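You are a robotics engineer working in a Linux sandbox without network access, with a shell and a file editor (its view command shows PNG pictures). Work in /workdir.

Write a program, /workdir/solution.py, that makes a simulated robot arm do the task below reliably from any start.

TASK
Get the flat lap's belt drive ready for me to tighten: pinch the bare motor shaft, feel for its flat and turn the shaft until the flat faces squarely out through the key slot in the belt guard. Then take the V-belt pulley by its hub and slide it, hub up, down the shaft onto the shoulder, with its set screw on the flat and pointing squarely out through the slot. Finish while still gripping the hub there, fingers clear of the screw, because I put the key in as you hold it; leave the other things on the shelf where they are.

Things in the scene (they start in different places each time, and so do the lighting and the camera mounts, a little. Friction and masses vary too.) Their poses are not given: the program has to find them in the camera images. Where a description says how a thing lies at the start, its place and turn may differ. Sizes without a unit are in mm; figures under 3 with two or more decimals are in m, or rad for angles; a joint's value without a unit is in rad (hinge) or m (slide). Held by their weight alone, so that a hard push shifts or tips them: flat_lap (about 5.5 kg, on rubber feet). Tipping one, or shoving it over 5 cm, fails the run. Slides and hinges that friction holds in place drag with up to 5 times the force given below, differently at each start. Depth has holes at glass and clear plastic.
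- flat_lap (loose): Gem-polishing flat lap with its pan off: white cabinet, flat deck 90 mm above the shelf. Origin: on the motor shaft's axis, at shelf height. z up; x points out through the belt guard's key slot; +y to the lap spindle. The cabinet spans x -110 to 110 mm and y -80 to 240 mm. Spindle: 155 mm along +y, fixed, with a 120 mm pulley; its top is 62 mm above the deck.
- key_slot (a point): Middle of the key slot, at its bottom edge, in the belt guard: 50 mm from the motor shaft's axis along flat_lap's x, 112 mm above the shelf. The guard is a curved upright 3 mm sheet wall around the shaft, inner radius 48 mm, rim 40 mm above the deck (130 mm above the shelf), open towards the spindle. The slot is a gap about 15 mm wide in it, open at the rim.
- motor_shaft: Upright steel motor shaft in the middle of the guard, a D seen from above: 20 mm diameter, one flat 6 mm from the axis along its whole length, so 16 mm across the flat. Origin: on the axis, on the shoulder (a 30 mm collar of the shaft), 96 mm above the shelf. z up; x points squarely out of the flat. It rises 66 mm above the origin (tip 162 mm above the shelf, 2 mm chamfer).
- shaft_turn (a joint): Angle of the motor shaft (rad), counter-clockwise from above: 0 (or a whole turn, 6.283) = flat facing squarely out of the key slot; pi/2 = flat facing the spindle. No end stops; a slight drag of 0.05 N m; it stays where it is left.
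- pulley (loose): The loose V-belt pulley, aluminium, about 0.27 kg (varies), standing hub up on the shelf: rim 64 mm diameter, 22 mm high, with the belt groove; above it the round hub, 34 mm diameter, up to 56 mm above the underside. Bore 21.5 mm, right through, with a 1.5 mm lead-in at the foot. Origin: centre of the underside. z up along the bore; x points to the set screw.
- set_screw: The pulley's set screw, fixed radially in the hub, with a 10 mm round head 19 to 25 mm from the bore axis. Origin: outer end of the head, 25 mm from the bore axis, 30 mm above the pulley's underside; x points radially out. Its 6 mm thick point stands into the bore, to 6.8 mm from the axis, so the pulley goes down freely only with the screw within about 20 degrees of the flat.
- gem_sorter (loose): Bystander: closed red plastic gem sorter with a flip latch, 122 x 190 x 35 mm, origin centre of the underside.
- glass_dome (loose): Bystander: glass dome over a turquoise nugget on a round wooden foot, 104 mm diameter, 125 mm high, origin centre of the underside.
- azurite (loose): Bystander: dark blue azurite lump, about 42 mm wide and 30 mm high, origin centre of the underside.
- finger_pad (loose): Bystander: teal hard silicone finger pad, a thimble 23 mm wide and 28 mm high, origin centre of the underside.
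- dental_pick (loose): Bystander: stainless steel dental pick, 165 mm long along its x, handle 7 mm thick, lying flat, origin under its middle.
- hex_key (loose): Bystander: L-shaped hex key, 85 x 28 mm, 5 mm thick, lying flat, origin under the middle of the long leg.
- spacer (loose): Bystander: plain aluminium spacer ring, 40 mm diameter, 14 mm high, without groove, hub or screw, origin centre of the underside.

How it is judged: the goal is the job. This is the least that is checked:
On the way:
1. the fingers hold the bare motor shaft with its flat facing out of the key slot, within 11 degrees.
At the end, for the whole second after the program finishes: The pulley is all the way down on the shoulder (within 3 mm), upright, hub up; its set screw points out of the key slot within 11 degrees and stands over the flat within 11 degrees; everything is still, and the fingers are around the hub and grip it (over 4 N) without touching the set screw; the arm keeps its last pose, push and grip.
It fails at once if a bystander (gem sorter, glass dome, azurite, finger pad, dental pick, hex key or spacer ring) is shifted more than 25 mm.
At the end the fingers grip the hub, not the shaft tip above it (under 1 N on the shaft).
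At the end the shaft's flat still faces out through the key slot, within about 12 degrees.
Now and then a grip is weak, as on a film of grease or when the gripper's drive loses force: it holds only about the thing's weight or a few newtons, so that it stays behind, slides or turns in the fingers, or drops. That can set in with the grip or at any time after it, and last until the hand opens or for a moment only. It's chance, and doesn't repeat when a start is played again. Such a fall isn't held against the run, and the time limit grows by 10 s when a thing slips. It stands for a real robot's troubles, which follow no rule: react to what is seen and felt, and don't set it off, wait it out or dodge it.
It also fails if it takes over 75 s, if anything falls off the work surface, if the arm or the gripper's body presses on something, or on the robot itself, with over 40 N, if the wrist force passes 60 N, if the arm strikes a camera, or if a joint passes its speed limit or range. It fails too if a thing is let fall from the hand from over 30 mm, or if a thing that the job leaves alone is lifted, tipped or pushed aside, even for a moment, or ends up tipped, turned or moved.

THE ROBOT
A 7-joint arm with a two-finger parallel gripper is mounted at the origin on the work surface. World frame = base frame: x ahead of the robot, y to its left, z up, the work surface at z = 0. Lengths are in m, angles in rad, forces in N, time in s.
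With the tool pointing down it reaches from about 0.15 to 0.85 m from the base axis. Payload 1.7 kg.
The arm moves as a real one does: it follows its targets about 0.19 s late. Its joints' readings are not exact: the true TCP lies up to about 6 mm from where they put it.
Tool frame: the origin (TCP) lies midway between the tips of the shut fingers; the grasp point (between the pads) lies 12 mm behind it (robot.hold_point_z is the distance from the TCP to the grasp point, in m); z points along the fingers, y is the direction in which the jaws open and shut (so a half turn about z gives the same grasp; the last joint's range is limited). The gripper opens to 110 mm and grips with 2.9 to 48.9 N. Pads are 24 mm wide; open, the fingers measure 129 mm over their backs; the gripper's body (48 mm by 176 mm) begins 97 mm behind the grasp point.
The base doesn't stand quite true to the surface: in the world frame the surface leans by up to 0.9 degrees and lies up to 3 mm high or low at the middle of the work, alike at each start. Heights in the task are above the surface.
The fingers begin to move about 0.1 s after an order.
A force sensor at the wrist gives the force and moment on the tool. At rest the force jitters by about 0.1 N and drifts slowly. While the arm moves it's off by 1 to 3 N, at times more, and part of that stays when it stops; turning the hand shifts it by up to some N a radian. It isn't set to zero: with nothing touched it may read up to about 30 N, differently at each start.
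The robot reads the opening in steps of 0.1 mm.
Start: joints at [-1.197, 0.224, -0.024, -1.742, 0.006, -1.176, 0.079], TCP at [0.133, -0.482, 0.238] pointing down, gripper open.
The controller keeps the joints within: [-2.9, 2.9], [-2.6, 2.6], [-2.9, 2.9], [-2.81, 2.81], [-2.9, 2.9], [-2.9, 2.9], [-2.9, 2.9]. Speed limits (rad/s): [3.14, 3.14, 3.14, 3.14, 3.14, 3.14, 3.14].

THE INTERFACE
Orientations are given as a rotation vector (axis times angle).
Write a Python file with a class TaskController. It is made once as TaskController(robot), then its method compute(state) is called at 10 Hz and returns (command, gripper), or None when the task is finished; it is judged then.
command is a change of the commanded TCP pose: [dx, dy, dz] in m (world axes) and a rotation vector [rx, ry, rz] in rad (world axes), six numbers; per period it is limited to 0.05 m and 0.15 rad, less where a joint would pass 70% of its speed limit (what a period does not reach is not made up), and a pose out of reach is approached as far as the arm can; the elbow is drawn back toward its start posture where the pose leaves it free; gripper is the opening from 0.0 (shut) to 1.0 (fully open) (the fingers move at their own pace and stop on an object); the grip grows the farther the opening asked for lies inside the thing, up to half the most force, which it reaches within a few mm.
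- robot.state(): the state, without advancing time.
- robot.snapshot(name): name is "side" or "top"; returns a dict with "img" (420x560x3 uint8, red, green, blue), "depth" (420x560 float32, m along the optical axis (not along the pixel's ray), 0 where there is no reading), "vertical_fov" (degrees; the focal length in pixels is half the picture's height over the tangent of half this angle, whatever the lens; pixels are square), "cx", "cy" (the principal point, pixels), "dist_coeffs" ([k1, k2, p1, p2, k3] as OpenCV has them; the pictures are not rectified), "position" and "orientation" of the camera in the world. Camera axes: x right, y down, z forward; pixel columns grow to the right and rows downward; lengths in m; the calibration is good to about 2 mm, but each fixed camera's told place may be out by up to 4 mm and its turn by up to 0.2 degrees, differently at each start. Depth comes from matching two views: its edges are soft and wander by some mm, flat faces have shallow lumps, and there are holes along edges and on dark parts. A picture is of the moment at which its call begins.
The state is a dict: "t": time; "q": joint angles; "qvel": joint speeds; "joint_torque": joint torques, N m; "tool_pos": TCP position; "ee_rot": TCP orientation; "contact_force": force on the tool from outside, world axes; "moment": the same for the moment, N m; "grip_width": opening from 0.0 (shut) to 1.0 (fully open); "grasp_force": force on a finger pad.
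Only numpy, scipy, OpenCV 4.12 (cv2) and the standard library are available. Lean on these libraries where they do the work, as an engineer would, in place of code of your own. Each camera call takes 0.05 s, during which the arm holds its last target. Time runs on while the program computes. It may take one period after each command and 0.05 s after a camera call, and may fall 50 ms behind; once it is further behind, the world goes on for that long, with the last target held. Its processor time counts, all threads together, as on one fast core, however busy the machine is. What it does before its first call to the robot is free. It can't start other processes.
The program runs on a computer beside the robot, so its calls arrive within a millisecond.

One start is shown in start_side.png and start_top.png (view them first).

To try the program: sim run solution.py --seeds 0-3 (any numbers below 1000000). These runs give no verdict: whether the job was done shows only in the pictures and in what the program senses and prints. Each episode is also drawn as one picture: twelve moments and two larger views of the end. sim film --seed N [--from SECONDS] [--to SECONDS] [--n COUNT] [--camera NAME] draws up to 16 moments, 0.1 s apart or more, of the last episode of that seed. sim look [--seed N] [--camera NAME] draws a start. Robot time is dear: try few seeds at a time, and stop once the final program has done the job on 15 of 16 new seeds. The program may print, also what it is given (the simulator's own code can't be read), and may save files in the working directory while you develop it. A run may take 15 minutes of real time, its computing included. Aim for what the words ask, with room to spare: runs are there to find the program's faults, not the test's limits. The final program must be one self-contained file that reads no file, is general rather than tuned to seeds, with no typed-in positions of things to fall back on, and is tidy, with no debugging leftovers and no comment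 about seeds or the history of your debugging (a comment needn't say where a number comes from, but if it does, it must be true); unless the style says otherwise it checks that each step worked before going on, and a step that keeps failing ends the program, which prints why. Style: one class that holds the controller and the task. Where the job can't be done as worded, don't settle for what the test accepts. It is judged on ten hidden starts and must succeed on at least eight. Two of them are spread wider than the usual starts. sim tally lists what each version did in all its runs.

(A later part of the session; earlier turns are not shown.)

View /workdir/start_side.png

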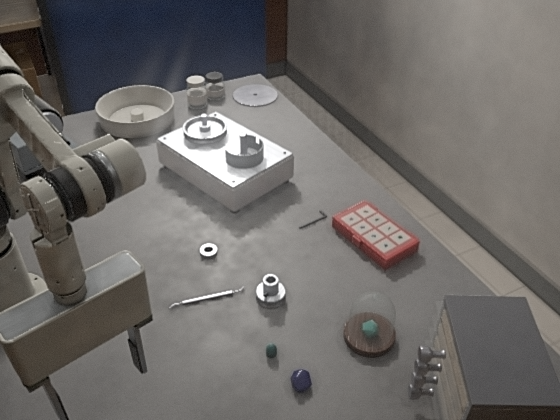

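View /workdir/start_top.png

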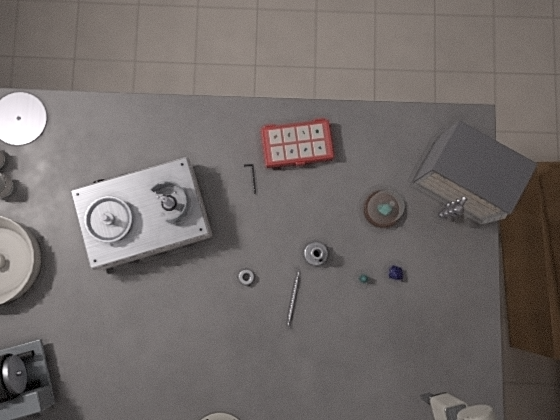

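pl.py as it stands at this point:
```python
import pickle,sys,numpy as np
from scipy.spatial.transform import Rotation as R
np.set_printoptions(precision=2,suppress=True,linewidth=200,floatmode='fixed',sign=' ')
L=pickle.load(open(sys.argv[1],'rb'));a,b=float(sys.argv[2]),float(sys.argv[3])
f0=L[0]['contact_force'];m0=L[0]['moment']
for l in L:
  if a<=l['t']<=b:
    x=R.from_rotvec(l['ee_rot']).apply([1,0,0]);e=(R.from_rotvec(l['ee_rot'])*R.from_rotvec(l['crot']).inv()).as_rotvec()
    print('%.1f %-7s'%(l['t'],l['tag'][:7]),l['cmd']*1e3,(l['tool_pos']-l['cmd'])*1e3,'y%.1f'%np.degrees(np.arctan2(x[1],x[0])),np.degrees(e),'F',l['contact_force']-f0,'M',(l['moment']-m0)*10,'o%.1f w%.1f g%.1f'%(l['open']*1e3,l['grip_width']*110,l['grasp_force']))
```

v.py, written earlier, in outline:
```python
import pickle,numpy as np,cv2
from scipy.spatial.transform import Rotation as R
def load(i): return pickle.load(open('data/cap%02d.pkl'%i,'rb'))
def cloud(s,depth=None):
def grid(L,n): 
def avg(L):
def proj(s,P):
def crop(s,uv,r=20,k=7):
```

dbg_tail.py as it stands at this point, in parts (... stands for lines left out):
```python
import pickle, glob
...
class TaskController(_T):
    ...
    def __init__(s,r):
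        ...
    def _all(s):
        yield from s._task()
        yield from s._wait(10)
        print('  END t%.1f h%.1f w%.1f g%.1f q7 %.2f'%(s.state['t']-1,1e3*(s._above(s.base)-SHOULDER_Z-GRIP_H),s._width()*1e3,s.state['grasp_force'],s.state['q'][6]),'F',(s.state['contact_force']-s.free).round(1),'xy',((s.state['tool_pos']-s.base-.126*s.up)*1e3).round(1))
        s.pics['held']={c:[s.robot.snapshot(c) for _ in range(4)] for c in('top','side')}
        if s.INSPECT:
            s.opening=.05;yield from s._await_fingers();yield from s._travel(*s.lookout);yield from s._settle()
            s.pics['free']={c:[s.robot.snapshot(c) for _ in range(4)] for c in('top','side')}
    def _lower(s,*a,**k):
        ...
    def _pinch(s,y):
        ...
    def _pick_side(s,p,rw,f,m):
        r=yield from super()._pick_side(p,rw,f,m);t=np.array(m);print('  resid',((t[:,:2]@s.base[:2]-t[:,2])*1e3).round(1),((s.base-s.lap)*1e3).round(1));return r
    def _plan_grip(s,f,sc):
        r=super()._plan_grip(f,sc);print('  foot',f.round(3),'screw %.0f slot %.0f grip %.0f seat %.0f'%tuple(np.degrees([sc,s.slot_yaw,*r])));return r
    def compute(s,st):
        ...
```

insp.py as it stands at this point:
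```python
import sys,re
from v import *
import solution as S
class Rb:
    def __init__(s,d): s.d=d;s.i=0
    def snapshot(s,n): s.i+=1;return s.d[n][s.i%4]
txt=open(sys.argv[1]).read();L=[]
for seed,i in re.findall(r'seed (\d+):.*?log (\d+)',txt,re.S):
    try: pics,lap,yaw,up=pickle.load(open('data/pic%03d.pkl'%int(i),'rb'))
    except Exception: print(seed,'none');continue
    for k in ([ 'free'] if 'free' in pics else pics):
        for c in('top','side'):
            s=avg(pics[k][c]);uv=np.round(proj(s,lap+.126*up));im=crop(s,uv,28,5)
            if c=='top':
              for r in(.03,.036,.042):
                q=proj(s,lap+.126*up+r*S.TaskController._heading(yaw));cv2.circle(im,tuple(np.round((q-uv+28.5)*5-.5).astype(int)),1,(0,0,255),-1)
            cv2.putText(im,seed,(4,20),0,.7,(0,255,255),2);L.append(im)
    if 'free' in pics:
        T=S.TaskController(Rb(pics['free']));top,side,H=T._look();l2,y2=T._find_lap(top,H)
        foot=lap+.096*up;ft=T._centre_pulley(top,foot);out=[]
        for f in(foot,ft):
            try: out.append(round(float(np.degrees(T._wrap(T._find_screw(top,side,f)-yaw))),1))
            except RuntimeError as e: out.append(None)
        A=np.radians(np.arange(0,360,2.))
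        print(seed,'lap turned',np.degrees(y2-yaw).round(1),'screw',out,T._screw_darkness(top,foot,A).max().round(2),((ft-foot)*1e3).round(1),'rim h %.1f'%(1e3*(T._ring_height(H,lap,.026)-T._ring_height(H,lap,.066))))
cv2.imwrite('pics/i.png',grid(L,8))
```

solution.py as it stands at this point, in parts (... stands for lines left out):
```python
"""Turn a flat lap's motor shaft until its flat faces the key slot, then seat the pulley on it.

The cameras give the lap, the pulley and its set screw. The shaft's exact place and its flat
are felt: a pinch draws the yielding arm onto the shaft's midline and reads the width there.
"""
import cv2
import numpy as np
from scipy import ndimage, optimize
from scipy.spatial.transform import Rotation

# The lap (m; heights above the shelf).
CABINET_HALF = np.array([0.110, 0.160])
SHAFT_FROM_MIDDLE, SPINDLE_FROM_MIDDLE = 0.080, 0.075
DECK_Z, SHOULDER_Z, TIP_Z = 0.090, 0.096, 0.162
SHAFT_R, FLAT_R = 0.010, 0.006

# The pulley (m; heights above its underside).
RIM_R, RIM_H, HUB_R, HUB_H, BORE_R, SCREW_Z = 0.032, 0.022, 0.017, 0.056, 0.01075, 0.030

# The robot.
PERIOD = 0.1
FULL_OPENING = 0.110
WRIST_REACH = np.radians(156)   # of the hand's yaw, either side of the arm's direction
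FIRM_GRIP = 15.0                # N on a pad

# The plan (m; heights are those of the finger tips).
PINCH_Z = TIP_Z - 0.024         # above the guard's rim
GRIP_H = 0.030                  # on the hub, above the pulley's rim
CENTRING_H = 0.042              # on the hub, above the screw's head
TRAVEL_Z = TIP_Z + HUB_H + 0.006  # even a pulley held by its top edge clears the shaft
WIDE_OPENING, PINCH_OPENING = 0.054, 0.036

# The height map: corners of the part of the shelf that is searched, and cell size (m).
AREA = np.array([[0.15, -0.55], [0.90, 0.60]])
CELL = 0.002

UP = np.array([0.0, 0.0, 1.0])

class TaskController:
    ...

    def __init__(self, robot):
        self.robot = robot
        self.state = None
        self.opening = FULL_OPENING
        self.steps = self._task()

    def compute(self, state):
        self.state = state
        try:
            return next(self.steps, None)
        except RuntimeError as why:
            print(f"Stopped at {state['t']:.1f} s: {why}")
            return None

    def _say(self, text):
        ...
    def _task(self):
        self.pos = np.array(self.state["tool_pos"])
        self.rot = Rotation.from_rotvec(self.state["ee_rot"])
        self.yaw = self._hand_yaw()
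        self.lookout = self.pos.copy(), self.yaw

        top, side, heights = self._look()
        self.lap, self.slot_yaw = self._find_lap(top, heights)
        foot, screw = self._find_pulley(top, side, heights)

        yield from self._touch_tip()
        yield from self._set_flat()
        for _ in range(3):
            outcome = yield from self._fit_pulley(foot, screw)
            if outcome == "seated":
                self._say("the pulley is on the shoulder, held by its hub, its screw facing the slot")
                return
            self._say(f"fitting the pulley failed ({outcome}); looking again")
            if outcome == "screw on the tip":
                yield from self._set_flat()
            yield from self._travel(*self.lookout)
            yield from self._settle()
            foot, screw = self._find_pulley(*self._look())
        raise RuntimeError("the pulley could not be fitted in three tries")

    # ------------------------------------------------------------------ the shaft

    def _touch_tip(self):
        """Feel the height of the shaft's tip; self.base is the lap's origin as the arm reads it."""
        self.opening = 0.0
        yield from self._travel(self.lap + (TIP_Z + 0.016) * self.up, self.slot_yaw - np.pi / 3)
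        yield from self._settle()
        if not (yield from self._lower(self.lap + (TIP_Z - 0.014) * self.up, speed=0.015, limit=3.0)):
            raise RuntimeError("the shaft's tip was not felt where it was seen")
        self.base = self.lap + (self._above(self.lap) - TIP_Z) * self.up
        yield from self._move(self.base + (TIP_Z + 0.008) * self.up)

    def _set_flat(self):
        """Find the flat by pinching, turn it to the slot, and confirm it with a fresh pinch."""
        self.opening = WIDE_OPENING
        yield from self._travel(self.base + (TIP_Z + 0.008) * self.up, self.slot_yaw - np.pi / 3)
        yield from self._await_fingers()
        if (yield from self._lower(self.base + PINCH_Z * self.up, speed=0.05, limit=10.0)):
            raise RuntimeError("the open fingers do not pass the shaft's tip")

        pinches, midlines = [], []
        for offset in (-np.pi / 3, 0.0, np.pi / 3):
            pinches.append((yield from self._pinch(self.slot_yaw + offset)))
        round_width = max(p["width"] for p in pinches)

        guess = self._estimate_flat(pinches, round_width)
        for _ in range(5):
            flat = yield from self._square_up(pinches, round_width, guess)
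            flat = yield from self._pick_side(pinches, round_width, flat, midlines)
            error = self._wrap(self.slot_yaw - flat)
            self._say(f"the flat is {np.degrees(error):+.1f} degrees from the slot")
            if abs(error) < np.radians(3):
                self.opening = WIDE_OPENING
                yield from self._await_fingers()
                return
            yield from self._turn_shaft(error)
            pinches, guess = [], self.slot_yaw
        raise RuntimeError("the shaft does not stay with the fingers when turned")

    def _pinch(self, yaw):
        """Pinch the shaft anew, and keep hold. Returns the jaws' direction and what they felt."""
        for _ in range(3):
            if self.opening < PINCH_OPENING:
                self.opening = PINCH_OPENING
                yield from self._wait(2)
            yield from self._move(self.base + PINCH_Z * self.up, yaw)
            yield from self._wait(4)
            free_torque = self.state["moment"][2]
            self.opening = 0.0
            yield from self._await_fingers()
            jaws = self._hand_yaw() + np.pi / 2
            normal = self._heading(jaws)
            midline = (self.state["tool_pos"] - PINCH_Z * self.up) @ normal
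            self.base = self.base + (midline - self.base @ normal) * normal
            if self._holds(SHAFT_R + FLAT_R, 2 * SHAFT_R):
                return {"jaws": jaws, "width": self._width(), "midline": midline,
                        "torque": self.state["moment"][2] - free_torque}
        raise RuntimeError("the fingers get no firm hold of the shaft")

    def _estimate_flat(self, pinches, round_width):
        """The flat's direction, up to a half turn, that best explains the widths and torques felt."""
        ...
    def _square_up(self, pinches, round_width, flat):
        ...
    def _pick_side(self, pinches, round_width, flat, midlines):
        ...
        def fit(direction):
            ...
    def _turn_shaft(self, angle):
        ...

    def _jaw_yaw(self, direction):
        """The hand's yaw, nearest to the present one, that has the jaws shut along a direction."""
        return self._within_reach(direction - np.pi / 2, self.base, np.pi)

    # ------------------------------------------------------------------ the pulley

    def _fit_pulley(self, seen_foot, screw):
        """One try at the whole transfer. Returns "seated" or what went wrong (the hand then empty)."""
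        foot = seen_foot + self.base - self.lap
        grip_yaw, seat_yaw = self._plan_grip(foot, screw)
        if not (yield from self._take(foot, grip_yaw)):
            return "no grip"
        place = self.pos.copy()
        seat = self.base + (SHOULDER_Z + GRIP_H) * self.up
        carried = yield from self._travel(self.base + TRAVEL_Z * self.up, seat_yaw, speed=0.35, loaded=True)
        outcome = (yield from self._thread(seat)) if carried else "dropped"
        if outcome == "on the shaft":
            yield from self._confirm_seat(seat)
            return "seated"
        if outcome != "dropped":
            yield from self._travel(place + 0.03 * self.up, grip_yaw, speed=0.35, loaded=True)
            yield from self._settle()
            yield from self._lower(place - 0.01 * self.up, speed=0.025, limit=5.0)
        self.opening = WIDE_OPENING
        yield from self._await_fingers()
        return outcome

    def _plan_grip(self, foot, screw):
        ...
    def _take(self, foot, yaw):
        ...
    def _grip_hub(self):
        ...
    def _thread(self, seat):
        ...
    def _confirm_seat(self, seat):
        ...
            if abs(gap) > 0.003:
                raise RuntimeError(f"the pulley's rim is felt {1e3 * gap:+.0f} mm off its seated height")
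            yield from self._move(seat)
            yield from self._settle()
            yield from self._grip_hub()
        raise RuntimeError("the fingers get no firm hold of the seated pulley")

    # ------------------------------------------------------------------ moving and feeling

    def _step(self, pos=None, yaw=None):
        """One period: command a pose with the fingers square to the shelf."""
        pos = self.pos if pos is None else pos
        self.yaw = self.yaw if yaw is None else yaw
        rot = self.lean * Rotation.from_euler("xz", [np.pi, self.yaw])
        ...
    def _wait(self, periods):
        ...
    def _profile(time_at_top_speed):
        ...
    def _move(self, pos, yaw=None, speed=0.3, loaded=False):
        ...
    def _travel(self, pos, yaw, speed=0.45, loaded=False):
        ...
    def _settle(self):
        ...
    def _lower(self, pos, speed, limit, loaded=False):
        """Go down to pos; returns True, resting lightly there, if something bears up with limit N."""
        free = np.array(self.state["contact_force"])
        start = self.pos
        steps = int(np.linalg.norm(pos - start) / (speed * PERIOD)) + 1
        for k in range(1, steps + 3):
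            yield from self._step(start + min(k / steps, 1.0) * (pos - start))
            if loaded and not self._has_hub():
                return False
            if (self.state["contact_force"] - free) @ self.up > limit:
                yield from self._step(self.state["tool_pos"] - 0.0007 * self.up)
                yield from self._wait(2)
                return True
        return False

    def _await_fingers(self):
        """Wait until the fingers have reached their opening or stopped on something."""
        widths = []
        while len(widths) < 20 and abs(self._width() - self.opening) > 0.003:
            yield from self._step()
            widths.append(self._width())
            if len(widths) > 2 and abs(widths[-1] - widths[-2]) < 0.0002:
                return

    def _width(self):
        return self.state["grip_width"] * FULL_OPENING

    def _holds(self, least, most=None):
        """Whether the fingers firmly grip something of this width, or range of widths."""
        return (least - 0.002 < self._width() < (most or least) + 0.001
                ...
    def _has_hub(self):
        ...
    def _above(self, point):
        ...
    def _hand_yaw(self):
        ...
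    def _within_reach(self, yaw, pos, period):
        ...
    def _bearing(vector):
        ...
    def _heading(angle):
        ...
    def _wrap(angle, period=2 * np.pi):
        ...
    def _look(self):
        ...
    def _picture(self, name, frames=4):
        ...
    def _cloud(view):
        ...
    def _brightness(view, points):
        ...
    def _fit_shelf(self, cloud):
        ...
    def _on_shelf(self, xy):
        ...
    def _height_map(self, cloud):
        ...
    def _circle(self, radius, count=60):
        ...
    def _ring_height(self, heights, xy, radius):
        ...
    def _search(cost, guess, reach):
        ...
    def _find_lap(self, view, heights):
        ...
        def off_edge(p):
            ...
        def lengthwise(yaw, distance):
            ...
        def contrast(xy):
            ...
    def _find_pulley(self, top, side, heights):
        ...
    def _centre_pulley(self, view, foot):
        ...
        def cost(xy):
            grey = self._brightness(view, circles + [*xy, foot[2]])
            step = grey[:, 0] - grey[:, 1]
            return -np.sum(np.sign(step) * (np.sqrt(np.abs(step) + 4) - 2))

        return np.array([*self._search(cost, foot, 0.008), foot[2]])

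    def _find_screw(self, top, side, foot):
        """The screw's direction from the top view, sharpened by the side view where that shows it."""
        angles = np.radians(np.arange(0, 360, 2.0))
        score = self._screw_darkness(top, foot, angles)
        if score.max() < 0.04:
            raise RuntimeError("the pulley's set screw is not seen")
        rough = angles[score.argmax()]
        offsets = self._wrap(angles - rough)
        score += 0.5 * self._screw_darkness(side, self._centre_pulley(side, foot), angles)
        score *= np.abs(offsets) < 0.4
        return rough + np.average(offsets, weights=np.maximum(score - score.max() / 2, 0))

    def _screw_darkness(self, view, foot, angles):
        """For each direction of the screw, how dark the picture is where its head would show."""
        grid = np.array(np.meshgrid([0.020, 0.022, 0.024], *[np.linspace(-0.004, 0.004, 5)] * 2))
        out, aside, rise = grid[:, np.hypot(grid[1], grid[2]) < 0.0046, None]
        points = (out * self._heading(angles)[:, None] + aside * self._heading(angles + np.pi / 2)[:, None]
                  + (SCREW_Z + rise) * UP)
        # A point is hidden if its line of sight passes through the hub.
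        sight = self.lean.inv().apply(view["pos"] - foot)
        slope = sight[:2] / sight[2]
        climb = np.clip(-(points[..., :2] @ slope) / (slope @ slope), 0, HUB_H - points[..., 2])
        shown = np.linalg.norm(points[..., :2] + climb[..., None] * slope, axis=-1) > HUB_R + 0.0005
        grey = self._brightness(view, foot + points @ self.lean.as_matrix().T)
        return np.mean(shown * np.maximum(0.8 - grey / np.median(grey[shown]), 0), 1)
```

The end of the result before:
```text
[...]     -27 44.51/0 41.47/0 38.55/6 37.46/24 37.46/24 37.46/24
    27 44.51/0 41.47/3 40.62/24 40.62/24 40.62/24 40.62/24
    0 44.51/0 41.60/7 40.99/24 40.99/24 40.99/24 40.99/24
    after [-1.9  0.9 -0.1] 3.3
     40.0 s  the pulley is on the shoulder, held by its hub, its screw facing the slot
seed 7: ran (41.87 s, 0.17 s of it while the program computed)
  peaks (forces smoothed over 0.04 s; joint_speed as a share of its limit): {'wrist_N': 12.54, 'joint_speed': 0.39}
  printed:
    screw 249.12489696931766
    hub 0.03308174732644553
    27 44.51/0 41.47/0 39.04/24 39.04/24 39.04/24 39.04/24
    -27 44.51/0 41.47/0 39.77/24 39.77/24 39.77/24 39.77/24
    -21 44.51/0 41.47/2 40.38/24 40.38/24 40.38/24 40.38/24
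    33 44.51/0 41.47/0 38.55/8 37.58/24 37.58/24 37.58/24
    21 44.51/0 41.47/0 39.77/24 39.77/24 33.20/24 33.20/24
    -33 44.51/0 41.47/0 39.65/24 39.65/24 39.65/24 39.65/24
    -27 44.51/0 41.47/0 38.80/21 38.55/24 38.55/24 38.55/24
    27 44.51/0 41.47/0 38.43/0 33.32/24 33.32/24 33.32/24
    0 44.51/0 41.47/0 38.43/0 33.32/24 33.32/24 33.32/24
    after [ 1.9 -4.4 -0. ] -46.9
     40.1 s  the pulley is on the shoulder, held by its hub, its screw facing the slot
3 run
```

```bash
cd /workdir; python3 - <<'E'
s=open('solution.py').read()
def rep(a,b):
    global s
    assert s.count(a)==1,a
    s=s.replace(a,b)
rep('''The cameras give the lap, the pulley and its set screw. The shaft's exact place and its flat
are felt: a pinch draws the yielding arm onto the shaft's midline and reads the width there.
''','''The cameras give the lap, the pulley and the rough direction of its set screw. The rest is felt:
a pinch draws the yielding arm onto the shaft's midline and reads the width there, which gives the
axis and the flat; two slanted pinches over hub and screw give the screw's exact direction.
''')
rep('''CENTRING_H = 0.042              # on the hub, above the screw's head
''','''GAUGE_H = 0.026                 # low enough for a pad to cover the screw's head
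''')
rep('''WIDE_OPENING, PINCH_OPENING = 0.054, 0.036
''','''WIDE_OPENING, PINCH_OPENING = 0.056, 0.036

# A pinch over hub and screw, slanted to the screw: its width, and its loss per rad of more slant,
# as measured with these pads.
GAUGE_SLANT, GAUGE_WIDTH, GAUGE_SLOPE = np.radians(27), 0.0393, 0.0095
''')
a=s.index("        for _ in range(3):\n            outcome = yield from self._fit");b=s.index("    # ------------------------------------------------------------------ the shaft")
s=s[:a]+'''        for _ in range(3):
            outcome = yield from self._fit_pulley(foot, screw)
            if outcome == "on the shaft":
                break
            self._say(f"the pulley is not fitted ({outcome}); looking again")
            if outcome == "screw on the tip":
                yield from self._set_flat()
            yield from self._travel(*self.lookout)
            yield from self._settle()
            top, side, heights = self._look()
            if self._ring_height(heights, self.lap, (HUB_R + RIM_R) / 2) > DECK_Z + RIM_H:
                self._say("the pulley has fallen onto the shaft")
                yield from self._travel(self.base + TRAVEL_Z * self.up, self.slot_yaw)
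                break
            foot, screw = self._find_pulley(top, side, heights)
        else:
            raise RuntimeError("the pulley could not be fitted in three tries")
        yield from self._confirm_seat()
        self._say("the pulley is on the shoulder, held by its hub, its screw facing the slot")

'''+s[b:]
rep('''                        "torque": self.state["moment"][2] - free_torque}
''','''                        "torque": self.state["moment"][2] - free_torque}
            self._say("no firm hold of the shaft; pinching again")
''')
a=s.index("    def _fit_pulley");b=s.index("    # ------------------------------------------------------------------ moving")
s=s[:a]+'''    def _fit_pulley(self, seen_foot, seen_screw):
        """One try at the transfer. Returns "on the shaft", or what went wrong, the hand then empty."""
        gauged = yield from self._gauge_screw(seen_foot + self.base - self.lap, seen_screw)
        if gauged is None:
            return "screw not felt where it was seen"
        foot, screw = gauged
        place = foot + GRIP_H * self.up
        grip_yaw, seat_yaw = self._plan_grip(foot, screw, stay_near=0.2)
        yield from self._move(place, grip_yaw)
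        yield from self._settle()
        if not (yield from self._grip_hub()):
            outcome = "no firm grip"
        elif not (yield from self._travel(self.base + TRAVEL_Z * self.up, seat_yaw, speed=0.25, loaded=True)):
            outcome = "dropped"
        else:
            outcome = yield from self._thread()
            if outcome == "on the shaft":
                return outcome
            if self._has_hub() and (yield from self._travel(place + 0.03 * self.up, grip_yaw, 0.25, True)):
                yield from self._settle()
                yield from self._lower(place - 0.01 * self.up, speed=0.025, limit=5.0)
        yield from self._open(WIDE_OPENING)
        return outcome

    def _plan_grip(self, foot, screw, stay_near=0.01):
        """Hand yaws for taking and for seating the pulley: as square to the screw as the wrist allows."""
        options = []
        for skew in np.radians(np.arange(-32, 33)):
            for flip in (0.0, np.pi):
                grip = self._wrap(screw + flip + skew - self._bearing(foot))
                seat = self._wrap(self.slot_yaw + flip + skew - self._bearing(self.base))
                if max(abs(grip), abs(seat)) <= WRIST_REACH:
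                    grip, seat = grip + self._bearing(foot), seat + self._bearing(self.base)
                    turning = stay_near * abs(grip - self.yaw) + 0.02 * abs(seat - grip)
                    options.append((abs(skew) + turning, grip, seat))
        return min(options)[1:]

    def _gauge_screw(self, foot, screw):
        """Pinch over hub and screw, slanted first one way and then the other.

        The two widths differ in proportion to the error in the screw's direction. Returns the
        pulley's place and the screw's direction as felt, or None, the fingers open beside the hub.
        """
        grip_yaw = self._plan_grip(foot, screw)[0]
        sense = np.sign(grip_yaw - self._bearing(foot)) or 1.0
        crosswise = grip_yaw - sense * np.pi / 2
        crosswise += self._wrap(screw + np.pi / 2 - crosswise, np.pi)
        self.opening = WIDE_OPENING
        widths = []
        for side in (-sense, sense):
            normal, tangent = self._heading(screw + side * GAUGE_SLANT + np.array([0, -side * np.pi / 2]))
            # The hand stands off towards the screw, so that the hub is met first and is not spun.
            spot = foot + 0.004 * (normal + tangent) + GAUGE_H * self.up
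            yaw = crosswise + side * GAUGE_SLANT
            if widths:
                yield from self._move(spot, yaw)
            else:
                yield from self._travel(spot + (HUB_H + 0.012 - GAUGE_H) * self.up, yaw)
                yield from self._settle()
                if (yield from self._lower(spot, speed=0.05, limit=8.0)):
                    return None
            yield from self._settle()
            yield from self._close_gently(GAUGE_WIDTH)
            firm, midline = self.state["grasp_force"] > FIRM_GRIP, self.state["tool_pos"] @ normal
            widths.append((yield from self._open(WIDE_OPENING)))
            if not firm or abs(widths[-1] - GAUGE_WIDTH) > 0.003:
                return None
            foot = foot + (midline - widths[-1] / 2 + HUB_R - (foot + GAUGE_H * self.up) @ normal) * normal
        if abs(np.mean(widths) - GAUGE_WIDTH) > 0.0008:
            return None
        error = sense * (widths[1] - widths[0]) / (2 * GAUGE_SLOPE)
        self._say(f"the screw is felt {np.degrees(error):+.1f} degrees from where it was seen")
        return foot, screw + error

    def _grip_hub(self):
        """Grip the hub, anew if the grip is weak; returns whether it is firmly held."""
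        for _ in range(3):
            yield from self._close_gently(2 * HUB_R)
            if self._holds(2 * HUB_R):
                return True
            self._say("no firm hold of the hub; gripping again")
            yield from self._open(2 * HUB_R + 0.012)
        return False

    def _thread(self):
        """Slide the pulley down the shaft; where it stops tells what it stands on."""
        seat = self.base + (SHOULDER_Z + GRIP_H) * self.up
        shaft_length = TIP_Z - SHOULDER_Z
        along, across = 0.003 * self._heading(self.yaw + np.array([0, np.pi / 2]))
        yield from self._settle()
        for shift in (0.0, along, -along, across, -across):
            yield from self._move(seat + shift + self._above(seat) * self.up)
            yield from self._lower(seat + shift - 0.012 * self.up, speed=0.025, limit=9.0, loaded=True)
            height = self._above(seat)
            entered = height < shaft_length - 0.010
            if not self._has_hub():
                return "on the shaft" if entered else "dropped"
            if entered:
                return "on the shaft" if height < SCREW_Z - 0.002 else "screw on the tip"
            self._say("the bore missed the shaft")
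            yield from self._move(seat + shift + (height + 0.006) * self.up)
            yield from self._settle()
        return "bore missed the shaft"

    def _confirm_seat(self):
        """Make sure that the pulley is right down and firmly held, gripping it anew if need be."""
        seat = self.base + (SHOULDER_Z + GRIP_H) * self.up
        for _ in range(3):
            yield from self._wait(5)
            if abs(self._above(seat)) < 0.003 and self._holds(2 * HUB_R):
                return
            self._say(f"the hand is {1e3 * self._above(seat):+.1f} mm off its seat, "
                      f"gripping with {self.state['grasp_force']:.0f} N; taking a new grip")
            yield from self._move(seat + (self._above(seat) + 0.002) * self.up)
            yield from self._open(2 * HUB_R + 0.012)
            yield from self._move(seat + max(self._above(seat), 0.0) * self.up)
            yield from self._settle()
            # The finger tips, lowered onto the rim, measure how far down the pulley is.
            yield from self._lower(seat - GRIP_H * self.up, speed=0.025, limit=6.0)
            gap = self._above(seat) + GRIP_H - RIM_H
            if abs(gap) > 0.003:
                raise RuntimeError(f"the pulley's rim is felt {1e3 * gap:+.0f} mm off its seated height")
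            yield from self._move(seat)
            yield from self._settle()
            yield from self._close_gently(2 * HUB_R)
        raise RuntimeError("the fingers get no firm hold of the seated pulley")

'''+s[b:]
a=s.index("    def _await_fingers");b=s.index("    def _width(")
s=s[:a]+'''    def _open(self, opening):
        """Open the fingers; returns the least width read on the way, that of the last grip."""
        self.opening = opening
        least = self._width()
        for _ in range(15):
            if self._width() > opening - 0.003:
                return least
            yield from self._step()
            least = min(least, self._width())
        raise RuntimeError("the fingers do not open")

    def _close(self):
        """Shut the fingers and wait until they have stopped."""
        self.opening = 0.0
        yield from self._wait(2)
        for _ in range(15):
            before = self._width()
            yield from self._step()
            if abs(self._width() - before) < 0.0002:
                return

    def _close_gently(self, width):
        """Shut on a loose thing of this width, slowly, so that it slides to the middle without tipping."""
        for margin in (0.008, 0.005, 0.002, -0.001):
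            self.opening = width + margin
            yield from self._step()
        yield from self._close()

'''+s[b:]
rep('''        yield from self._travel(self.base + (TIP_Z + 0.008) * self.up, self.slot_yaw - np.pi / 3)
        yield from self._await_fingers()
''','''        yield from self._travel(self.base + (TIP_Z + 0.008) * self.up, self.slot_yaw - np.pi / 3)
        yield from self._open(WIDE_OPENING)
        yield from self._settle()
''')
rep('''                self.opening = WIDE_OPENING
                yield from self._await_fingers()
''','''                yield from self._open(WIDE_OPENING)
''')
rep('''            self.opening = 0.0
            yield from self._await_fingers()
''','''            yield from self._close()
''')
rep("# The robot.","# The robot.")
open('solution.py','w').write(s)
s=open('dbg_tail.py').read()
s=s.replace("s.opening=.05;yield from s._await_fingers();","yield from s._open(.05);").replace("def _plan_grip(s,f,sc):","def _plan_grip(s,f,sc,**k):").replace("_plan_grip(f,sc)","_plan_grip(f,sc,**k)")
s=s.replace("    def compute","""    def _close_gently(s,w):
        yield from super()._close_gently(w);print('  %.1f close w%.2f g%.0f'%(s.state['t'],s._width()*1e3,s.state['grasp_force']))
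    def compute""")
open('dbg_tail.py','w').write(s)
E
grep -n _await solution.py; cat solution.py dbg_tail.py > dbg.py; sim run dbg.py --seeds 5,6,8-11 | grep -v drawn| tee o4.txt; python3 insp.py o4.txt
```

View /workdir/pics/i.png

```text
seed 5: ran (42.91 s, 0.11 s of it while the program computed)
  peaks (forces smoothed over 0.04 s; joint_speed as a share of its limit): {'wrist_N': 13.35, 'joint_speed': 0.51}
  printed:
    log 11593234
      5.0 contact z162.5
      7.6 pinch 30.0 w18.24 M0.10 [-0.6 -0.2  0.5]
      9.7 pinch 90.1 w18.00 M-0.15 [-0.1  2.8  0.5]
      11.8 pinch 150.1 w19.34 M0.02 [-1.4  3.9  0.5]
      14.2 pinch 62.6 w15.57 M-0.10 [-2.5  2.4  0.5]
      resid [ 0.   0.1 -0.  -0.1] [-1.5  3.8  0.5]
     14.2 s  the flat is -61.7 degrees from the slot
      16.9 pinch 0.0 w15.57 M0.08 [-3.2  4.1  0.5]
      resid [ 0.1  0.1 -0.1 -0.1 -0.1] [-1.4  3.8  0.5]
     16.9 s  the flat is -0.7 degrees from the slot
      foot [ 0.48  -0.117 -0.004] screw 320 slot -9 grip -40 seat -9
      23.8 close w40.62 g24
      26.1 close w37.95 g24
     26.4 s  the screw is felt +8.1 degrees from where it was seen
      foot [ 0.482 -0.119 -0.004] screw 328 slot -9 grip -32 seat -9
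      28.4 close w33.32 g24
      35.7 contact z126.1
     36.2 s  the pulley is on the shoulder, held by its hub, its screw facing the slot
      END t36.2 h0.2 w33.3 g24.4 q7 0.42 F [0.5 0.9 7.9] xy [ 1.  -0.4  0.2]
seed 6: ran (52.41 s, 0.21 s of it while the program computed)
  peaks (forces smoothed over 0.04 s; joint_speed as a share of its limit): {'wrist_N': 28.84, 'joint_speed': 0.53}
  printed:
    log 10784617
      5.2 contact z159.2
      7.8 pinch 30.0 w19.34 M-0.05 [ 1.5  0.7 -2.8]
      9.9 pinch 90.2 w18.85 M0.00 [ 1.9  5.3 -2.8]
      12.0 pinch 150.0 w17.27 M-0.15 [-0.6  7.  -2.8]
      13.6 pinch 131.3 w15.57 M-0.06 [-0.9  7.4 -2.8]
      resid [ 0.  -0.   0.1 -0. ] [-0.6  5.3 -2.8]
     13.6 s  the flat is +49.2 degrees from the slot
      16.1 pinch -180.0 w15.57 M-0.05 [-2.4  5.4 -2.8]
      resid [ 0.1 -0.   0.  -0.1  0.1] [-0.6  5.3 -2.8]
     16.1 s  the flat is +0.7 degrees from the slot
      foot [ 0.491 -0.103 -0.002] screw 353 slot -5 grip -7 seat -5
      23.6 close w33.32 g24
     23.9 s  the pulley is not fitted (screw not felt where it was seen); looking again
      foot [ 0.492 -0.107 -0.003] screw 13 slot -5 grip 13 seat -5
      32.5 close w36.97 g24
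      34.8 close w40.87 g24
     35.1 s  the screw is felt +11.7 degrees from where it was seen
      foot [ 0.495 -0.107 -0.003] screw 25 slot -5 grip 25 seat -5
      37.5 close w33.32 g24
      45.1 contact z127.2
     45.6 s  the pulley is on the shoulder, held by its hub, its screw facing the slot
      END t45.6 h1.3 w33.3 g24.4 q7 0.55 F [-1.   0.2  8.2] xy [ 0.9 -0.3  1.3]
seed 8: ran (43.6 s, 0.1 s of it while the program computed)
  peaks (forces smoothed over 0.04 s; joint_speed as a share of its limit): {'wrist_N': 18.79, 'joint_speed': 0.4}
  printed:
    log 16684008
      5.2 contact z160.6
      7.8 pinch 30.0 w19.34 M0.00 [-0.1 -0.  -1.4]
      9.9 pinch 90.3 w16.42 M0.08 [-1.3  5.9 -1.4]
      12.0 pinch 150.0 w19.09 M-0.06 [-2.9  6.5 -1.4]
      14.0 pinch 100.2 w15.57 M-0.04 [-2.9  6.4 -1.4]
      resid [ 0.   0.1  0.  -0.1] [-3.6  4.  -1.4]
     14.0 s  the flat is +80.2 degrees from the slot
      16.9 pinch 180.0 w15.57 M-0.01 [-5.4  3.7 -1.4]
      resid [ 0.   0.1  0.  -0.1  0. ] [-3.6  4.  -1.4]
     16.9 s  the flat is +0.2 degrees from the slot
      foot [ 0.494 -0.199 -0.004] screw 50 slot 11 grip 50 seat 11
      23.7 close w38.92 g24
      26.0 close w40.14 g24
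     26.3 s  the screw is felt +3.7 degrees from where it was seen
      foot [ 0.495 -0.198 -0.004] screw 53 slot 11 grip 53 seat 11
      28.6 close w33.32 g24
      36.4 contact z126.4
     36.9 s  the pulley is on the shoulder, held by its hub, its screw facing the slot
      END t36.9 h0.4 w33.3 g24.4 q7 0.21 F [-1.6  0.5  9.2] xy [ 0.6 -0.3  0.4]
seed 9: ran (44.92 s, 0.12 s of it while the program computed)
  peaks (forces smoothed over 0.04 s; joint_speed as a share of its limit): {'wrist_N': 20.41, 'joint_speed': 0.49}
  printed:
    log 10860880
      5.0 contact z162.8
      7.6 pinch 29.9 w18.12 M0.11 [-3.5 -3.   0.8]
      9.7 pinch 90.2 w18.24 M-0.10 [-4.5  2.3  0.8]
      11.8 pinch 150.0 w19.34 M-0.05 [-7.3  3.3  0.8]
      14.3 pinch -120.7 w15.57 M-0.06 [-7.4  3.   0.8]
      resid [-0.1  0.1 -0.1 -0. ] [-8.   1.2  0.8]
     14.3 s  the flat is +121.1 degrees from the slot
      19.4 pinch 0.0 w15.57 M0.05 [-9.6  0.9  0.8]
      resid [-0.   0.  -0.1 -0.  -0.1] [-7.9  1.2  0.8]
     19.4 s  the flat is -0.4 degrees from the slot
      foot [ 0.691 -0.082 -0.003] screw 257 slot 11 grip -103 seat 11
      25.3 close w39.89 g24
      27.6 close w39.04 g24
     27.9 s  the screw is felt +2.6 degrees from where it was seen
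      foot [ 0.69  -0.084 -0.003] screw 260 slot 11 grip -100 seat 11
      30.0 close w33.32 g24
      37.7 contact z126.9
     38.2 s  the pulley is on the shoulder, held by its hub, its screw facing the slot
      END t38.2 h0.9 w33.3 g24.4 q7 0.18 F [-1.6  1.8  9.4] xy [ 0.6 -0.3  0.9]
seed 10: ran (43.13 s, 0.13 s of it while the program computed)
  peaks (forces smoothed over 0.04 s; joint_speed as a share of its limit): {'wrist_N': 22.32, 'joint_speed': 0.4}
  printed:
    log 2978623
      5.0 contact z162.8
      7.6 pinch 30.0 w17.88 M-0.07 [-1.6 -0.5  0.8]
      9.7 pinch 90.1 w19.34 M-0.09 [-0.8  2.9  0.8]
      11.8 pinch 150.1 w18.49 M0.07 [-2.3  4.4  0.8]
      13.6 pinch -175.7 w15.57 M0.03 [-1.7  4.3  0.8]
      resid [-0.   0.   0.  -0.1] [-3.6  3.7  0.8]
     13.6 s  the flat is +175.2 degrees from the slot
      17.9 pinch -0.0 w15.57 M-0.04 [-5.2  4.1  0.8]
      resid [ 0.   0.  -0.  -0.1 -0.1] [-3.6  3.7  0.8]
     17.9 s  the flat is +0.7 degrees from the slot
      foot [ 0.474 -0.15  -0.004] screw 10 slot -14 grip 10 seat -14
      23.3 close w37.70 g24
      25.6 close w40.74 g24
     25.9 s  the screw is felt +9.2 degrees from where it was seen
      foot [ 0.476 -0.15  -0.004] screw 19 slot -14 grip 19 seat -14
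      28.2 close w33.32 g24
      35.9 contact z125.6
     36.4 s  the pulley is on the shoulder, held by its hub, its screw facing the slot
      END t36.4 h-0.3 w33.3 g24.4 q7 0.59 F [-0.1  0.9  8. ] xy [ 1.1 -0.3 -0.3]
seed 11: ran (43.61 s, 0.11 s of it while the program computed)
  peaks (forces smoothed over 0.04 s; joint_speed as a share of its limit): {'wrist_N': 10.5, 'joint_speed': 0.52}
  printed:
    log 3409951
      5.0 contact z162.2
      7.6 pinch 30.0 w19.22 M-0.03 [2.8 0.5 0.2]
      9.7 pinch 90.0 w15.81 M-0.13 [3.1 1.4 0.2]
      11.8 pinch 150.1 w19.34 M0.00 [1.7 3.  0.2]
      13.9 pinch 87.1 w15.57 M-0.05 [1.4 2.1 0.2]
      resid [ 0.1  0.1  0.1 -0.1] [2.4 3.6 0.2]
     13.9 s  the flat is -86.7 degrees from the slot
      16.9 pinch 0.0 w15.57 M0.04 [0.7 4.1 0.2]
      resid [ 0.1  0.1  0.  -0.1 -0.1] [2.4 3.5 0.2]
     16.9 s  the flat is -0.7 degrees from the slot
      foot [ 0.474 -0.329 -0.004] screw 213 slot -19 grip -147 seat -19
      23.1 close w38.68 g24
      25.4 close w40.14 g24
     25.7 s  the screw is felt -4.4 degrees from where it was seen
      foot [ 0.472 -0.331 -0.004] screw 208 slot -19 grip -152 seat -19
      27.9 close w33.32 g24
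      36.4 contact z122.9
     36.9 s  the pulley is on the shoulder, held by its hub, its screw facing the slot
      END t36.9 h-1.4 w33.3 g24.4 q7 0.77 F [-0.4 -0.  -0.2] xy [ 1.1 -0.9 -1.4]
6 run
5 lap turned -0.4 screw [-4.0, -5.7] 0.39 [1.3 1.1 0. ] rim h 28.3
6 lap turned 0.0 screw [-8.1, -7.4] 0.46 [-1.1 -0.   0. ] rim h 28.7
8 lap turned 0.1 screw [-4.5, -1.6] 0.45 [ 0.2 -1.2  0. ] rim h 28.4
9 lap turned -0.1 screw [-3.8, 0.7] 0.4 [ 1.4 -1.7  0. ] rim h 26.9
10 lap turned 0.3 screw [-4.9, -4.5] 0.31 [-0.4 -0.1  0. ] rim h 28.1
11 lap turned 0.1 screw [-10.9, -8.1] 0.27 [-0.6 -0.9  0. ] rim h 30.0
```

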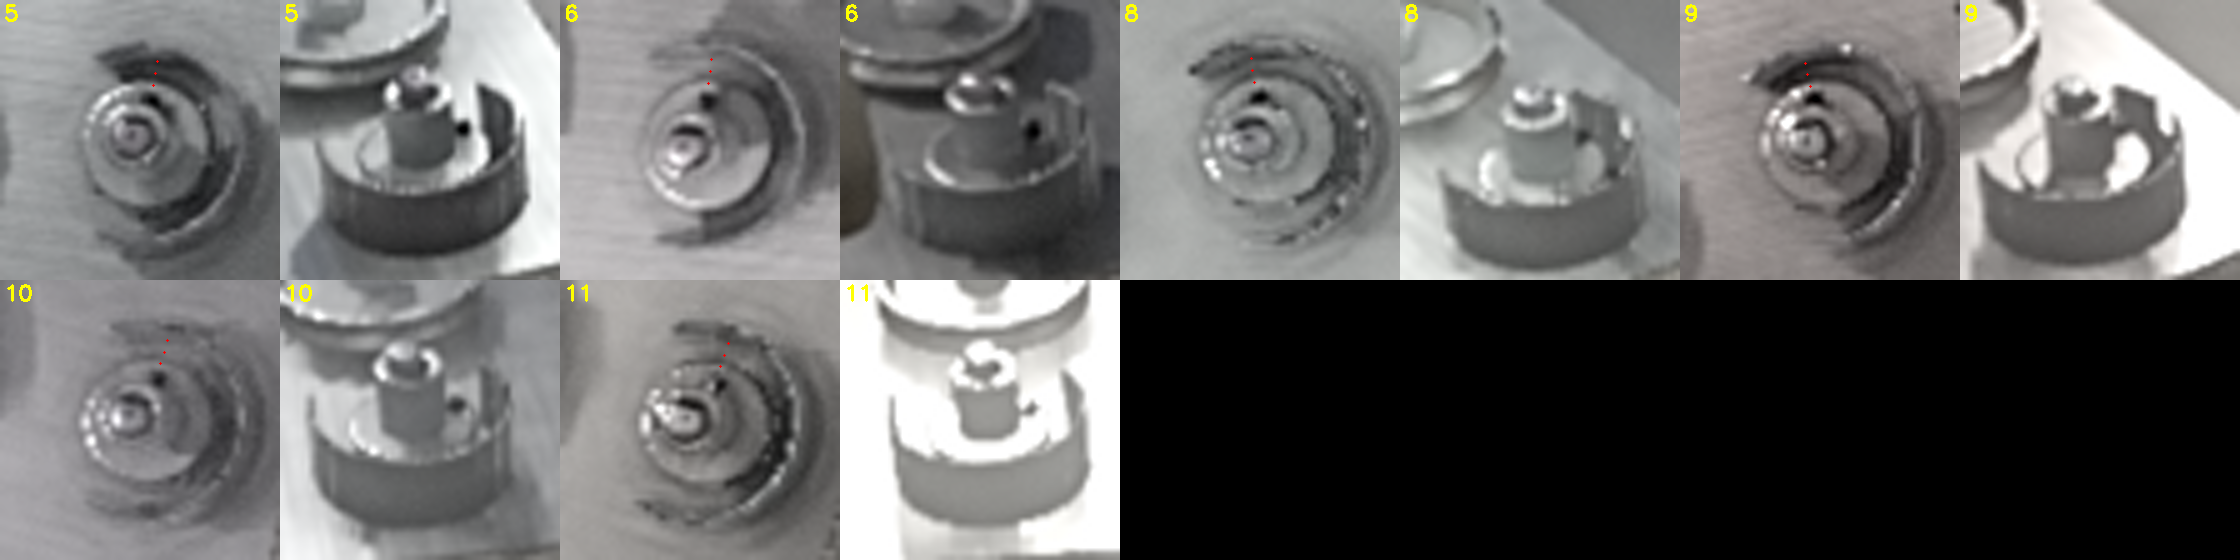

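```bash
cd /workdir; python3 pl.py data/run3409951.pkl 35.3 38 | cut -c1-190; python3 pl.py data/run10784617.pkl 22.7 24 | cut -c1-190
```

```text
35.3         [ 499.75  188.15  134.64] [ 0.09 -0.34  7.05] y-19.2 [-0.01 -0.04  0.00] F [ 1.92  0.12 -2.15] M [-0.77  0.66  1.56] o0.0 w33.3 g24.4
35.4         [ 499.74  188.17  132.19] [ 0.09 -0.34  7.05] y-19.2 [-0.01 -0.04 -0.00] F [ 1.20  0.43 -3.22] M [-0.75  0.70  1.54] o0.0 w33.3 g24.4
35.5         [ 499.73  188.18  129.73] [ 0.09 -0.34  7.05] y-19.2 [-0.01 -0.04  0.00] F [ 1.86  0.39 -2.24] M [-0.78  0.68  1.56] o0.0 w33.3 g24.4
35.6         [ 499.72  188.19  127.28] [ 0.09 -0.34  7.06] y-19.2 [-0.01 -0.04  0.00] F [ 1.65  0.85 -2.88] M [-0.76  0.71  1.39] o0.0 w33.3 g24.4
35.7         [ 499.71  188.21  124.83] [ 0.08 -0.34  7.05] y-19.2 [-0.02 -0.03  0.00] F [ 1.71  0.84 -2.21] M [-0.86  0.64  1.54] o0.0 w33.3 g24.4
35.8         [ 499.70  188.22  122.37] [ 0.08 -0.34  7.05] y-19.2 [-0.01 -0.04  0.00] F [ 1.84  0.29 -1.48] M [-0.87  0.66  1.45] o0.0 w33.3 g24.4
35.9         [ 499.69  188.24  119.92] [ 0.09 -0.34  7.05] y-19.2 [-0.01 -0.04 -0.00] F [ 1.78  0.56 -1.65] M [-0.79  0.72  1.50] o0.0 w33.3 g24.4
36.0         [ 499.69  188.25  117.47] [ 0.32 -0.57  7.74] y-19.2 [-0.04 -0.06 -0.00] F [ 0.20 -0.51  6.04] M [-1.84  4.26  1.52] o0.0 w33.3 g24.4
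36.1         [ 500.76  187.65  122.92] [ 0.00 -0.00  0.70] y-19.2 [-0.02 -0.18 -0.01] F [ 0.25 -1.47  6.72] M [-3.46  3.12  1.51] o0.0 w33.3 g24.4
36.2         [ 500.76  187.65  122.92] [ 0.26 -0.14 -1.44] y-19.2 [-0.02 -0.21 -0.01] F [ 1.11 -1.02  6.38] M [-2.99  1.87  1.59] o0.0 w33.3 g24.4
36.3         [ 500.76  187.65  122.92] [ 0.21 -0.18 -1.68] y-19.2 [ 0.01 -0.18 -0.01] F [ 2.50  0.52  0.96] M [-0.64 -0.95  1.50] o0.0 w33.3 g24.5
36.4         [ 500.76  187.65  122.92] [-0.60 -0.19 -1.44] y-19.2 [ 0.00 -0.02 -0.00] F [ 2.40  0.98 -2.60] M [ 0.36 -0.76  1.46] o0.0 w33.3 g24.4
36.5         [ 500.76  187.65  122.92] [-0.55 -0.20 -0.85] y-19.2 [-0.02  0.01  0.01] F [ 2.01  1.15 -2.55] M [ 0.19 -0.29  1.48] o0.0 w33.3 g24.4
36.6         [ 500.76  187.65  122.92] [-0.40 -0.32 -0.44] y-19.2 [-0.03  0.01  0.01] F [ 1.87  0.75 -2.57] M [ 0.09  0.19  1.56] o0.0 w33.3 g24.4
36.7         [ 500.76  187.65  122.92] [-0.32 -0.35 -0.17] y-19.2 [-0.03  0.01  0.00] F [ 1.68  0.59 -2.29] M [-0.17  0.50  1.55] o0.0 w33.3 g24.4
36.8         [ 500.76  187.65  122.92] [-0.20 -0.39  0.06] y-19.2 [-0.03 -0.01  0.00] F [ 1.82  0.17 -2.50] M [-0.49  0.59  1.63] o0.0 w33.3 g24.4
36.9         [ 500.76  187.65  122.92] [-0.07 -0.42  0.26] y-19.2 [-0.02 -0.03 -0.00] F [ 1.70  0.29 -2.15] M [-0.66  0.65  1.51] o0.0 w33.3 g24.4
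37.0         [ 500.76  187.65  122.92] [ 0.00 -0.42  0.36] y-19.2 [-0.02 -0.04 -0.00] F [ 1.65  0.34 -2.56] M [-0.81  0.61  1.55] o0.0 w33.3 g24.4
37.1         [ 500.76  187.65  122.92] [ 0.02 -0.39  0.30] y-19.2 [-0.02 -0.04 -0.00] F [ 1.74  0.41 -2.40] M [-0.76  0.73  1.48] o0.0 w33.3 g24.4
37.2         [ 500.76  187.65  122.92] [ 0.03 -0.35  0.26] y-19.2 [-0.02 -0.04 -0.00] F [ 1.66  0.49 -2.29] M [-0.79  0.60  1.54] o0.0 w33.3 g24.4
37.3         [ 500.76  187.65  122.92] [ 0.05 -0.33  0.24] y-19.2 [-0.02 -0.04 -0.00] F [ 1.83  0.38 -2.24] M [-0.78  0.63  1.54] o0.0 w33.3 g24.4
37.4         [ 500.76  187.65  122.92] [ 0.06 -0.32  0.24] y-19.2 [-0.02 -0.04 -0.00] F [ 1.77  0.42 -2.68] M [-0.77  0.66  1.62] o0.0 w33.3 g24.4
37.5         [ 500.76  187.65  122.92] [ 0.07 -0.31  0.24] y-19.2 [-0.01 -0.04 -0.00] F [ 1.74  0.62 -2.68] M [-0.70  0.69  1.58] o0.0 w33.3 g24.4
37.6         [ 500.76  187.65  122.92] [ 0.04 -0.32  0.24] y-19.2 [-0.02 -0.03 -0.00] F [ 1.82  0.66 -2.39] M [-0.80  0.77  1.52] o0.0 w33.3 g24.4
37.7         [ 500.76  187.65  122.92] [ 0.02 -0.33  0.24] y-19.2 [-0.02 -0.03 -0.00] F [ 1.73  0.71 -2.46] M [-0.81  0.74  1.66] o0.0 w33.3 g24.4
37.8         [ 500.76  187.65  122.92] [ 0.03 -0.32  0.24] y-19.2 [-0.02 -0.03 -0.00] F [ 1.74  0.49 -2.34] M [-0.79  0.67  1.42] o0.0 w33.3 g24.4
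37.9         [ 500.76  187.65  122.92] [ 0.04 -0.32  0.24] y-19.2 [-0.02 -0.03  0.00] F [ 1.61  0.39 -2.46] M [-0.84  0.75  1.50] o50.0 w33.3 g24.4
22.7         [ 496.41 -102.18   23.52] [-0.25 -0.27  1.17] y-124.1 [-0.02  0.08 -0.00] F [ 2.33 -2.03 -0.15] M [-0.24 -1.16  5.41] o56.0 w55.9 g0.0
22.8         [ 496.41 -102.18   23.52] [-0.10 -0.34  0.37] y-124.1 [-0.03  0.06 -0.00] F [ 2.54 -2.46  0.02] M [-0.28 -1.17  5.47] o47.3 w55.9 g0.0
22.9         [ 496.41 -102.18   23.52] [-0.17 -0.34 -0.21] y-124.1 [-0.03  0.09 -0.00] F [ 2.36 -2.29  0.03] M [-0.23 -1.12  5.48] o44.3 w55.9 g0.0
23.0         [ 496.41 -102.18   23.52] [-0.26 -0.30 -0.44] y-124.1 [-0.03  0.11  0.00] F [ 2.30 -2.65  0.10] M [-0.33 -1.12  5.44] o41.3 w49.1 g0.0
23.1         [ 496.41 -102.18   23.52] [-0.14 -0.30 -0.22] y-124.1 [-0.03  0.08  0.00] F [ 2.45 -2.52 -0.09] M [-0.16 -1.17  5.47] o38.3 w44.9 g0.0
23.2         [ 496.41 -102.18   23.52] [-0.03 -0.31  0.00] y-124.1 [-0.03  0.05  0.00] F [ 2.48 -2.72  0.49] M [-0.36 -1.18  5.46] o0.0 w41.8 g0.0
23.3         [ 496.41 -102.18   23.52] [-0.06 -0.28  0.07] y-124.1 [-0.03  0.04 -0.00] F [ 2.22 -2.51  0.13] M [-0.17 -0.92  5.36] o0.0 w38.9 g11.1
23.4         [ 496.41 -102.18   23.52] [-0.12 -0.27  0.15] y-124.1 [-0.03  0.05 -0.00] F [ 1.99 -2.69 -0.31] M [-0.27 -0.92  5.59] o0.0 w38.2 g24.5
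23.5         [ 496.41 -102.18   23.52] [ 0.12 -0.41  0.11] y-124.1 [-0.05  0.01  0.01] F [ 3.48 -2.84 -2.09] M [-0.39 -2.73  5.53] o0.0 w33.3 g24.4
23.6         [ 496.41 -102.18   23.52] [ 0.01 -0.34  0.07] y-124.1 [-0.03  0.03 -0.00] F [ 2.38 -3.10 -1.31] M [-0.52 -1.20  5.53] o56.0 w33.3 g24.4
23.7         [ 496.41 -102.18   23.52] [-0.05 -0.25  0.08] y-124.1 [-0.02  0.04 -0.00] F [ 2.47 -3.02 -1.67] M [-0.23 -1.23  5.46] o56.0 w33.3 g24.4
23.8         [ 496.41 -102.18   23.52] [ 0.14 -0.31  0.33] y-124.1 [-0.03  0.02  0.00] F [ 2.29 -2.66  0.43] M [-0.33 -1.13  5.40] o56.0 w43.3 g0.0
23.9         [ 496.42 -102.20   29.10] [ 0.20 -0.30 -5.16] y-124.1 [-0.03  0.01  0.00] F [ 2.45 -2.50  0.19] M [-0.35 -1.17  5.47] o56.0 w54.1 g0.0
```

```bash
cd /workdir; python3 - <<'E'
s=open('solution.py').read()
def rep(a,b):
    global s
    assert s.count(a)==1,a
    s=s.replace(a,b)
rep('''        free = np.array(self.state["contact_force"])
''','''        self.free_force = np.array(self.state["contact_force"])
''')
rep('''            if (self.state["contact_force"] - free) @ self.up > limit:
                yield from self._step(self.state["tool_pos"] - 0.0007 * self.up)
                yield from self._wait(2)
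                return True
        return False
''','''            if self._support() > limit:
                # The target follows a hand that slides on, so that it does not rise again.
                for _ in range(3):
                    yield from self._step(pos + (self._above(pos) - 0.0007) * self.up)
                return True
        return False

    def _support(self):
        """The upward force on the hand since it last began to go down."""
        return (self.state["contact_force"] - self.free_force) @ self.up
''')
rep('''        for _ in range(3):
            yield from self._wait(5)
            if abs(self._above(seat)) < 0.003 and self._holds(2 * HUB_R):
                return
''','''        for new_grips in range(3):
            yield from self._wait(5)
            rests = new_grips > 0 or self._support() > 2.0
            if rests and abs(self._above(seat)) < 0.003 and self._holds(2 * HUB_R):
                return
''')
rep('''        raise RuntimeError("the fingers get no firm hold of the seated pulley")''','''        if not self._holds(2 * HUB_R):
            raise RuntimeError("the fingers get no firm hold of the seated pulley")''')
rep('''        self._say("the pulley is on the shoulder, held by its hub, its screw facing the slot")''',
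'''        self._say(f"the pulley is on the shoulder, its hub gripped with {self.state['grasp_force']:.0f} N")''')
rep("GAUGE_WIDTH) > 0.0008","GAUGE_WIDTH) > 0.0007")
a=s.index("    def _find_screw");b=s.index("        grid = np.array(np.meshgrid([0.020")
s=s[:a]+'''    def _find_screw(self, top, side, foot):
        """The screw's direction from the top view, helped by the side view."""
        angles = np.radians(np.arange(0, 360, 2.0))
        from_top, hidden = self._screw_darkness(top, foot, angles)
        from_side, _ = self._screw_darkness(side, self._centre_pulley(side, foot), angles)
        # A screw that shows nowhere from above is behind the hub.
        from_top += 0.05 * hidden
        rough = angles[np.argmax(from_top + hidden * np.minimum(from_side, 0.2))]
        offsets = self._wrap(angles - rough)
        score = (from_top + 0.5 * from_side) * (np.abs(offsets) < 0.4)
        screw = rough + np.average(offsets, weights=np.maximum(score - score.max() / 2, 0))
        # The head shines on its lit side, so its dark spot lies a little away from the light.
        outward = self._circle(1.0)
        rim = self._brightness(top, foot + RIM_H * self.up + (RIM_R - 0.003) * outward)
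        light = 2 * (rim / rim.sum()) @ outward
        return screw + 0.1 * light @ self._heading(screw + np.pi / 2) / max(np.linalg.norm(light), 0.15)

    def _screw_darkness(self, view, foot, angles):
        """For each direction of the screw: how dark its head's place is, and the share of it hidden."""
'''+s[b:]
rep('''        return np.mean(shown * np.maximum(0.8 - grey / np.median(grey[shown]), 0), 1)''',
'''        darkness = np.maximum(0.7 - grey / np.median(grey[shown]), 0)
        return np.mean(shown * darkness, 1), 1 - shown.mean(1)''')
open('solution.py','w').write(s)
s=open('insp.py').read().replace("T._screw_darkness(top,foot,A).max()","T._screw_darkness(top,foot,A)[0].max()");open('insp.py','w').write(s)
E
cat > tp2.py <<'E'
from v import *
import solution as S,glob
class Rb:
    def __init__(s,d): s.d=d;s.i=0
    def snapshot(s,n): s.i+=1;return s.d[n][s.i%len(s.d[n])]
A=np.radians(np.arange(0,360,2.))
for i in range(16):
    T=S.TaskController(Rb(load(i)));top,side,H=T._look();lap,y=T._find_lap(top,H);f,sc=T._find_pulley(top,side,H)
    a,h=T._screw_darkness(top,f,A);b,_=T._screw_darkness(side,T._centre_pulley(side,f),A);c=a+h*(.05+np.minimum(b,.2));o=abs(T._wrap(A-sc))>.6
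    print(i,f.round(3),round(np.degrees(y),1),round(np.degrees(sc),1),c.max().round(2),c[o].max().round(2),h.max().round(2),[round(T._ring_height(H,lap+d*T._heading(y+np.pi/2),.042)*1e3) for d in(.155,.005)],round(T._ring_height(H,lap,.0245)*1e3), 'pan %.0f'%(1e3*np.nanpercentile(H[50:190,-35:],97)))
E
python3 tp2.py
```

```text
0 [ 0.567 -0.085 -0.003] -19.3 272.1 0.37 0.0 0.1 [110, 92] 92 pan 41
1 [ 0.471 -0.063 -0.005] 17.7 16.6 0.18 0.02 0.0 [109, 93] 93 pan 48
2 [ 0.62  -0.274 -0.006] -16.5 346.6 0.16 0.02 0.51 [108, 90] 90 pan 44
3 [ 0.623 -0.294  0.001] 3.2 140.8 0.27 0.02 0.46 [108, 91] 92 pan 45
4 [ 0.489 -0.235 -0.004] -16.6 282.8 0.31 0.0 0.05 [109, 92] 91 pan 45
5 [ 0.617 -0.202 -0.003] -11.0 245.5 0.4 0.02 0.33 [108, 91] 92 pan 45
6 [ 0.491 -0.108  0.   ] -4.8 357.4 0.3 0.02 0.0 [109, 92] 92 pan 41
7 [ 0.497 -0.203 -0.003] 11.2 53.9 0.35 0.0 0.0 [109, 91] 91 pan 42
8 [ 0.482 -0.12  -0.004] -9.2 325.2 0.26 0.01 0.0 [108, 92] 91 pan 45
9 [ 0.699 -0.083 -0.004] 10.6 257.2 0.42 0.04 0.51 [109, 92] 91 pan 46
10 [ 0.477 -0.154 -0.005] -14.3 15.3 0.18 0.0 0.0 [109, 91] 92 pan 45
11 [ 0.471 -0.333 -0.005] -19.2 208.6 0.37 0.06 0.33 [109, 92] 92 pan 47
12 [ 0.491 -0.073 -0.002] -13.3 97.3 0.25 0.02 0.0 [108, 91] 91 pan 43
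13 [ 0.507 -0.153 -0.002] -9.3 125.2 0.17 0.0 0.0 [109, 93] 90 pan 45
14 [ 0.583 -0.209 -0.001] 14.3 52.5 0.29 0.01 0.22 [109, 93] 92 pan 46
15 [ 0.372 -0.197 -0.004] -18.4 296.4 0.27 0.03 0.0 [108, 91] 92 pan 47
```

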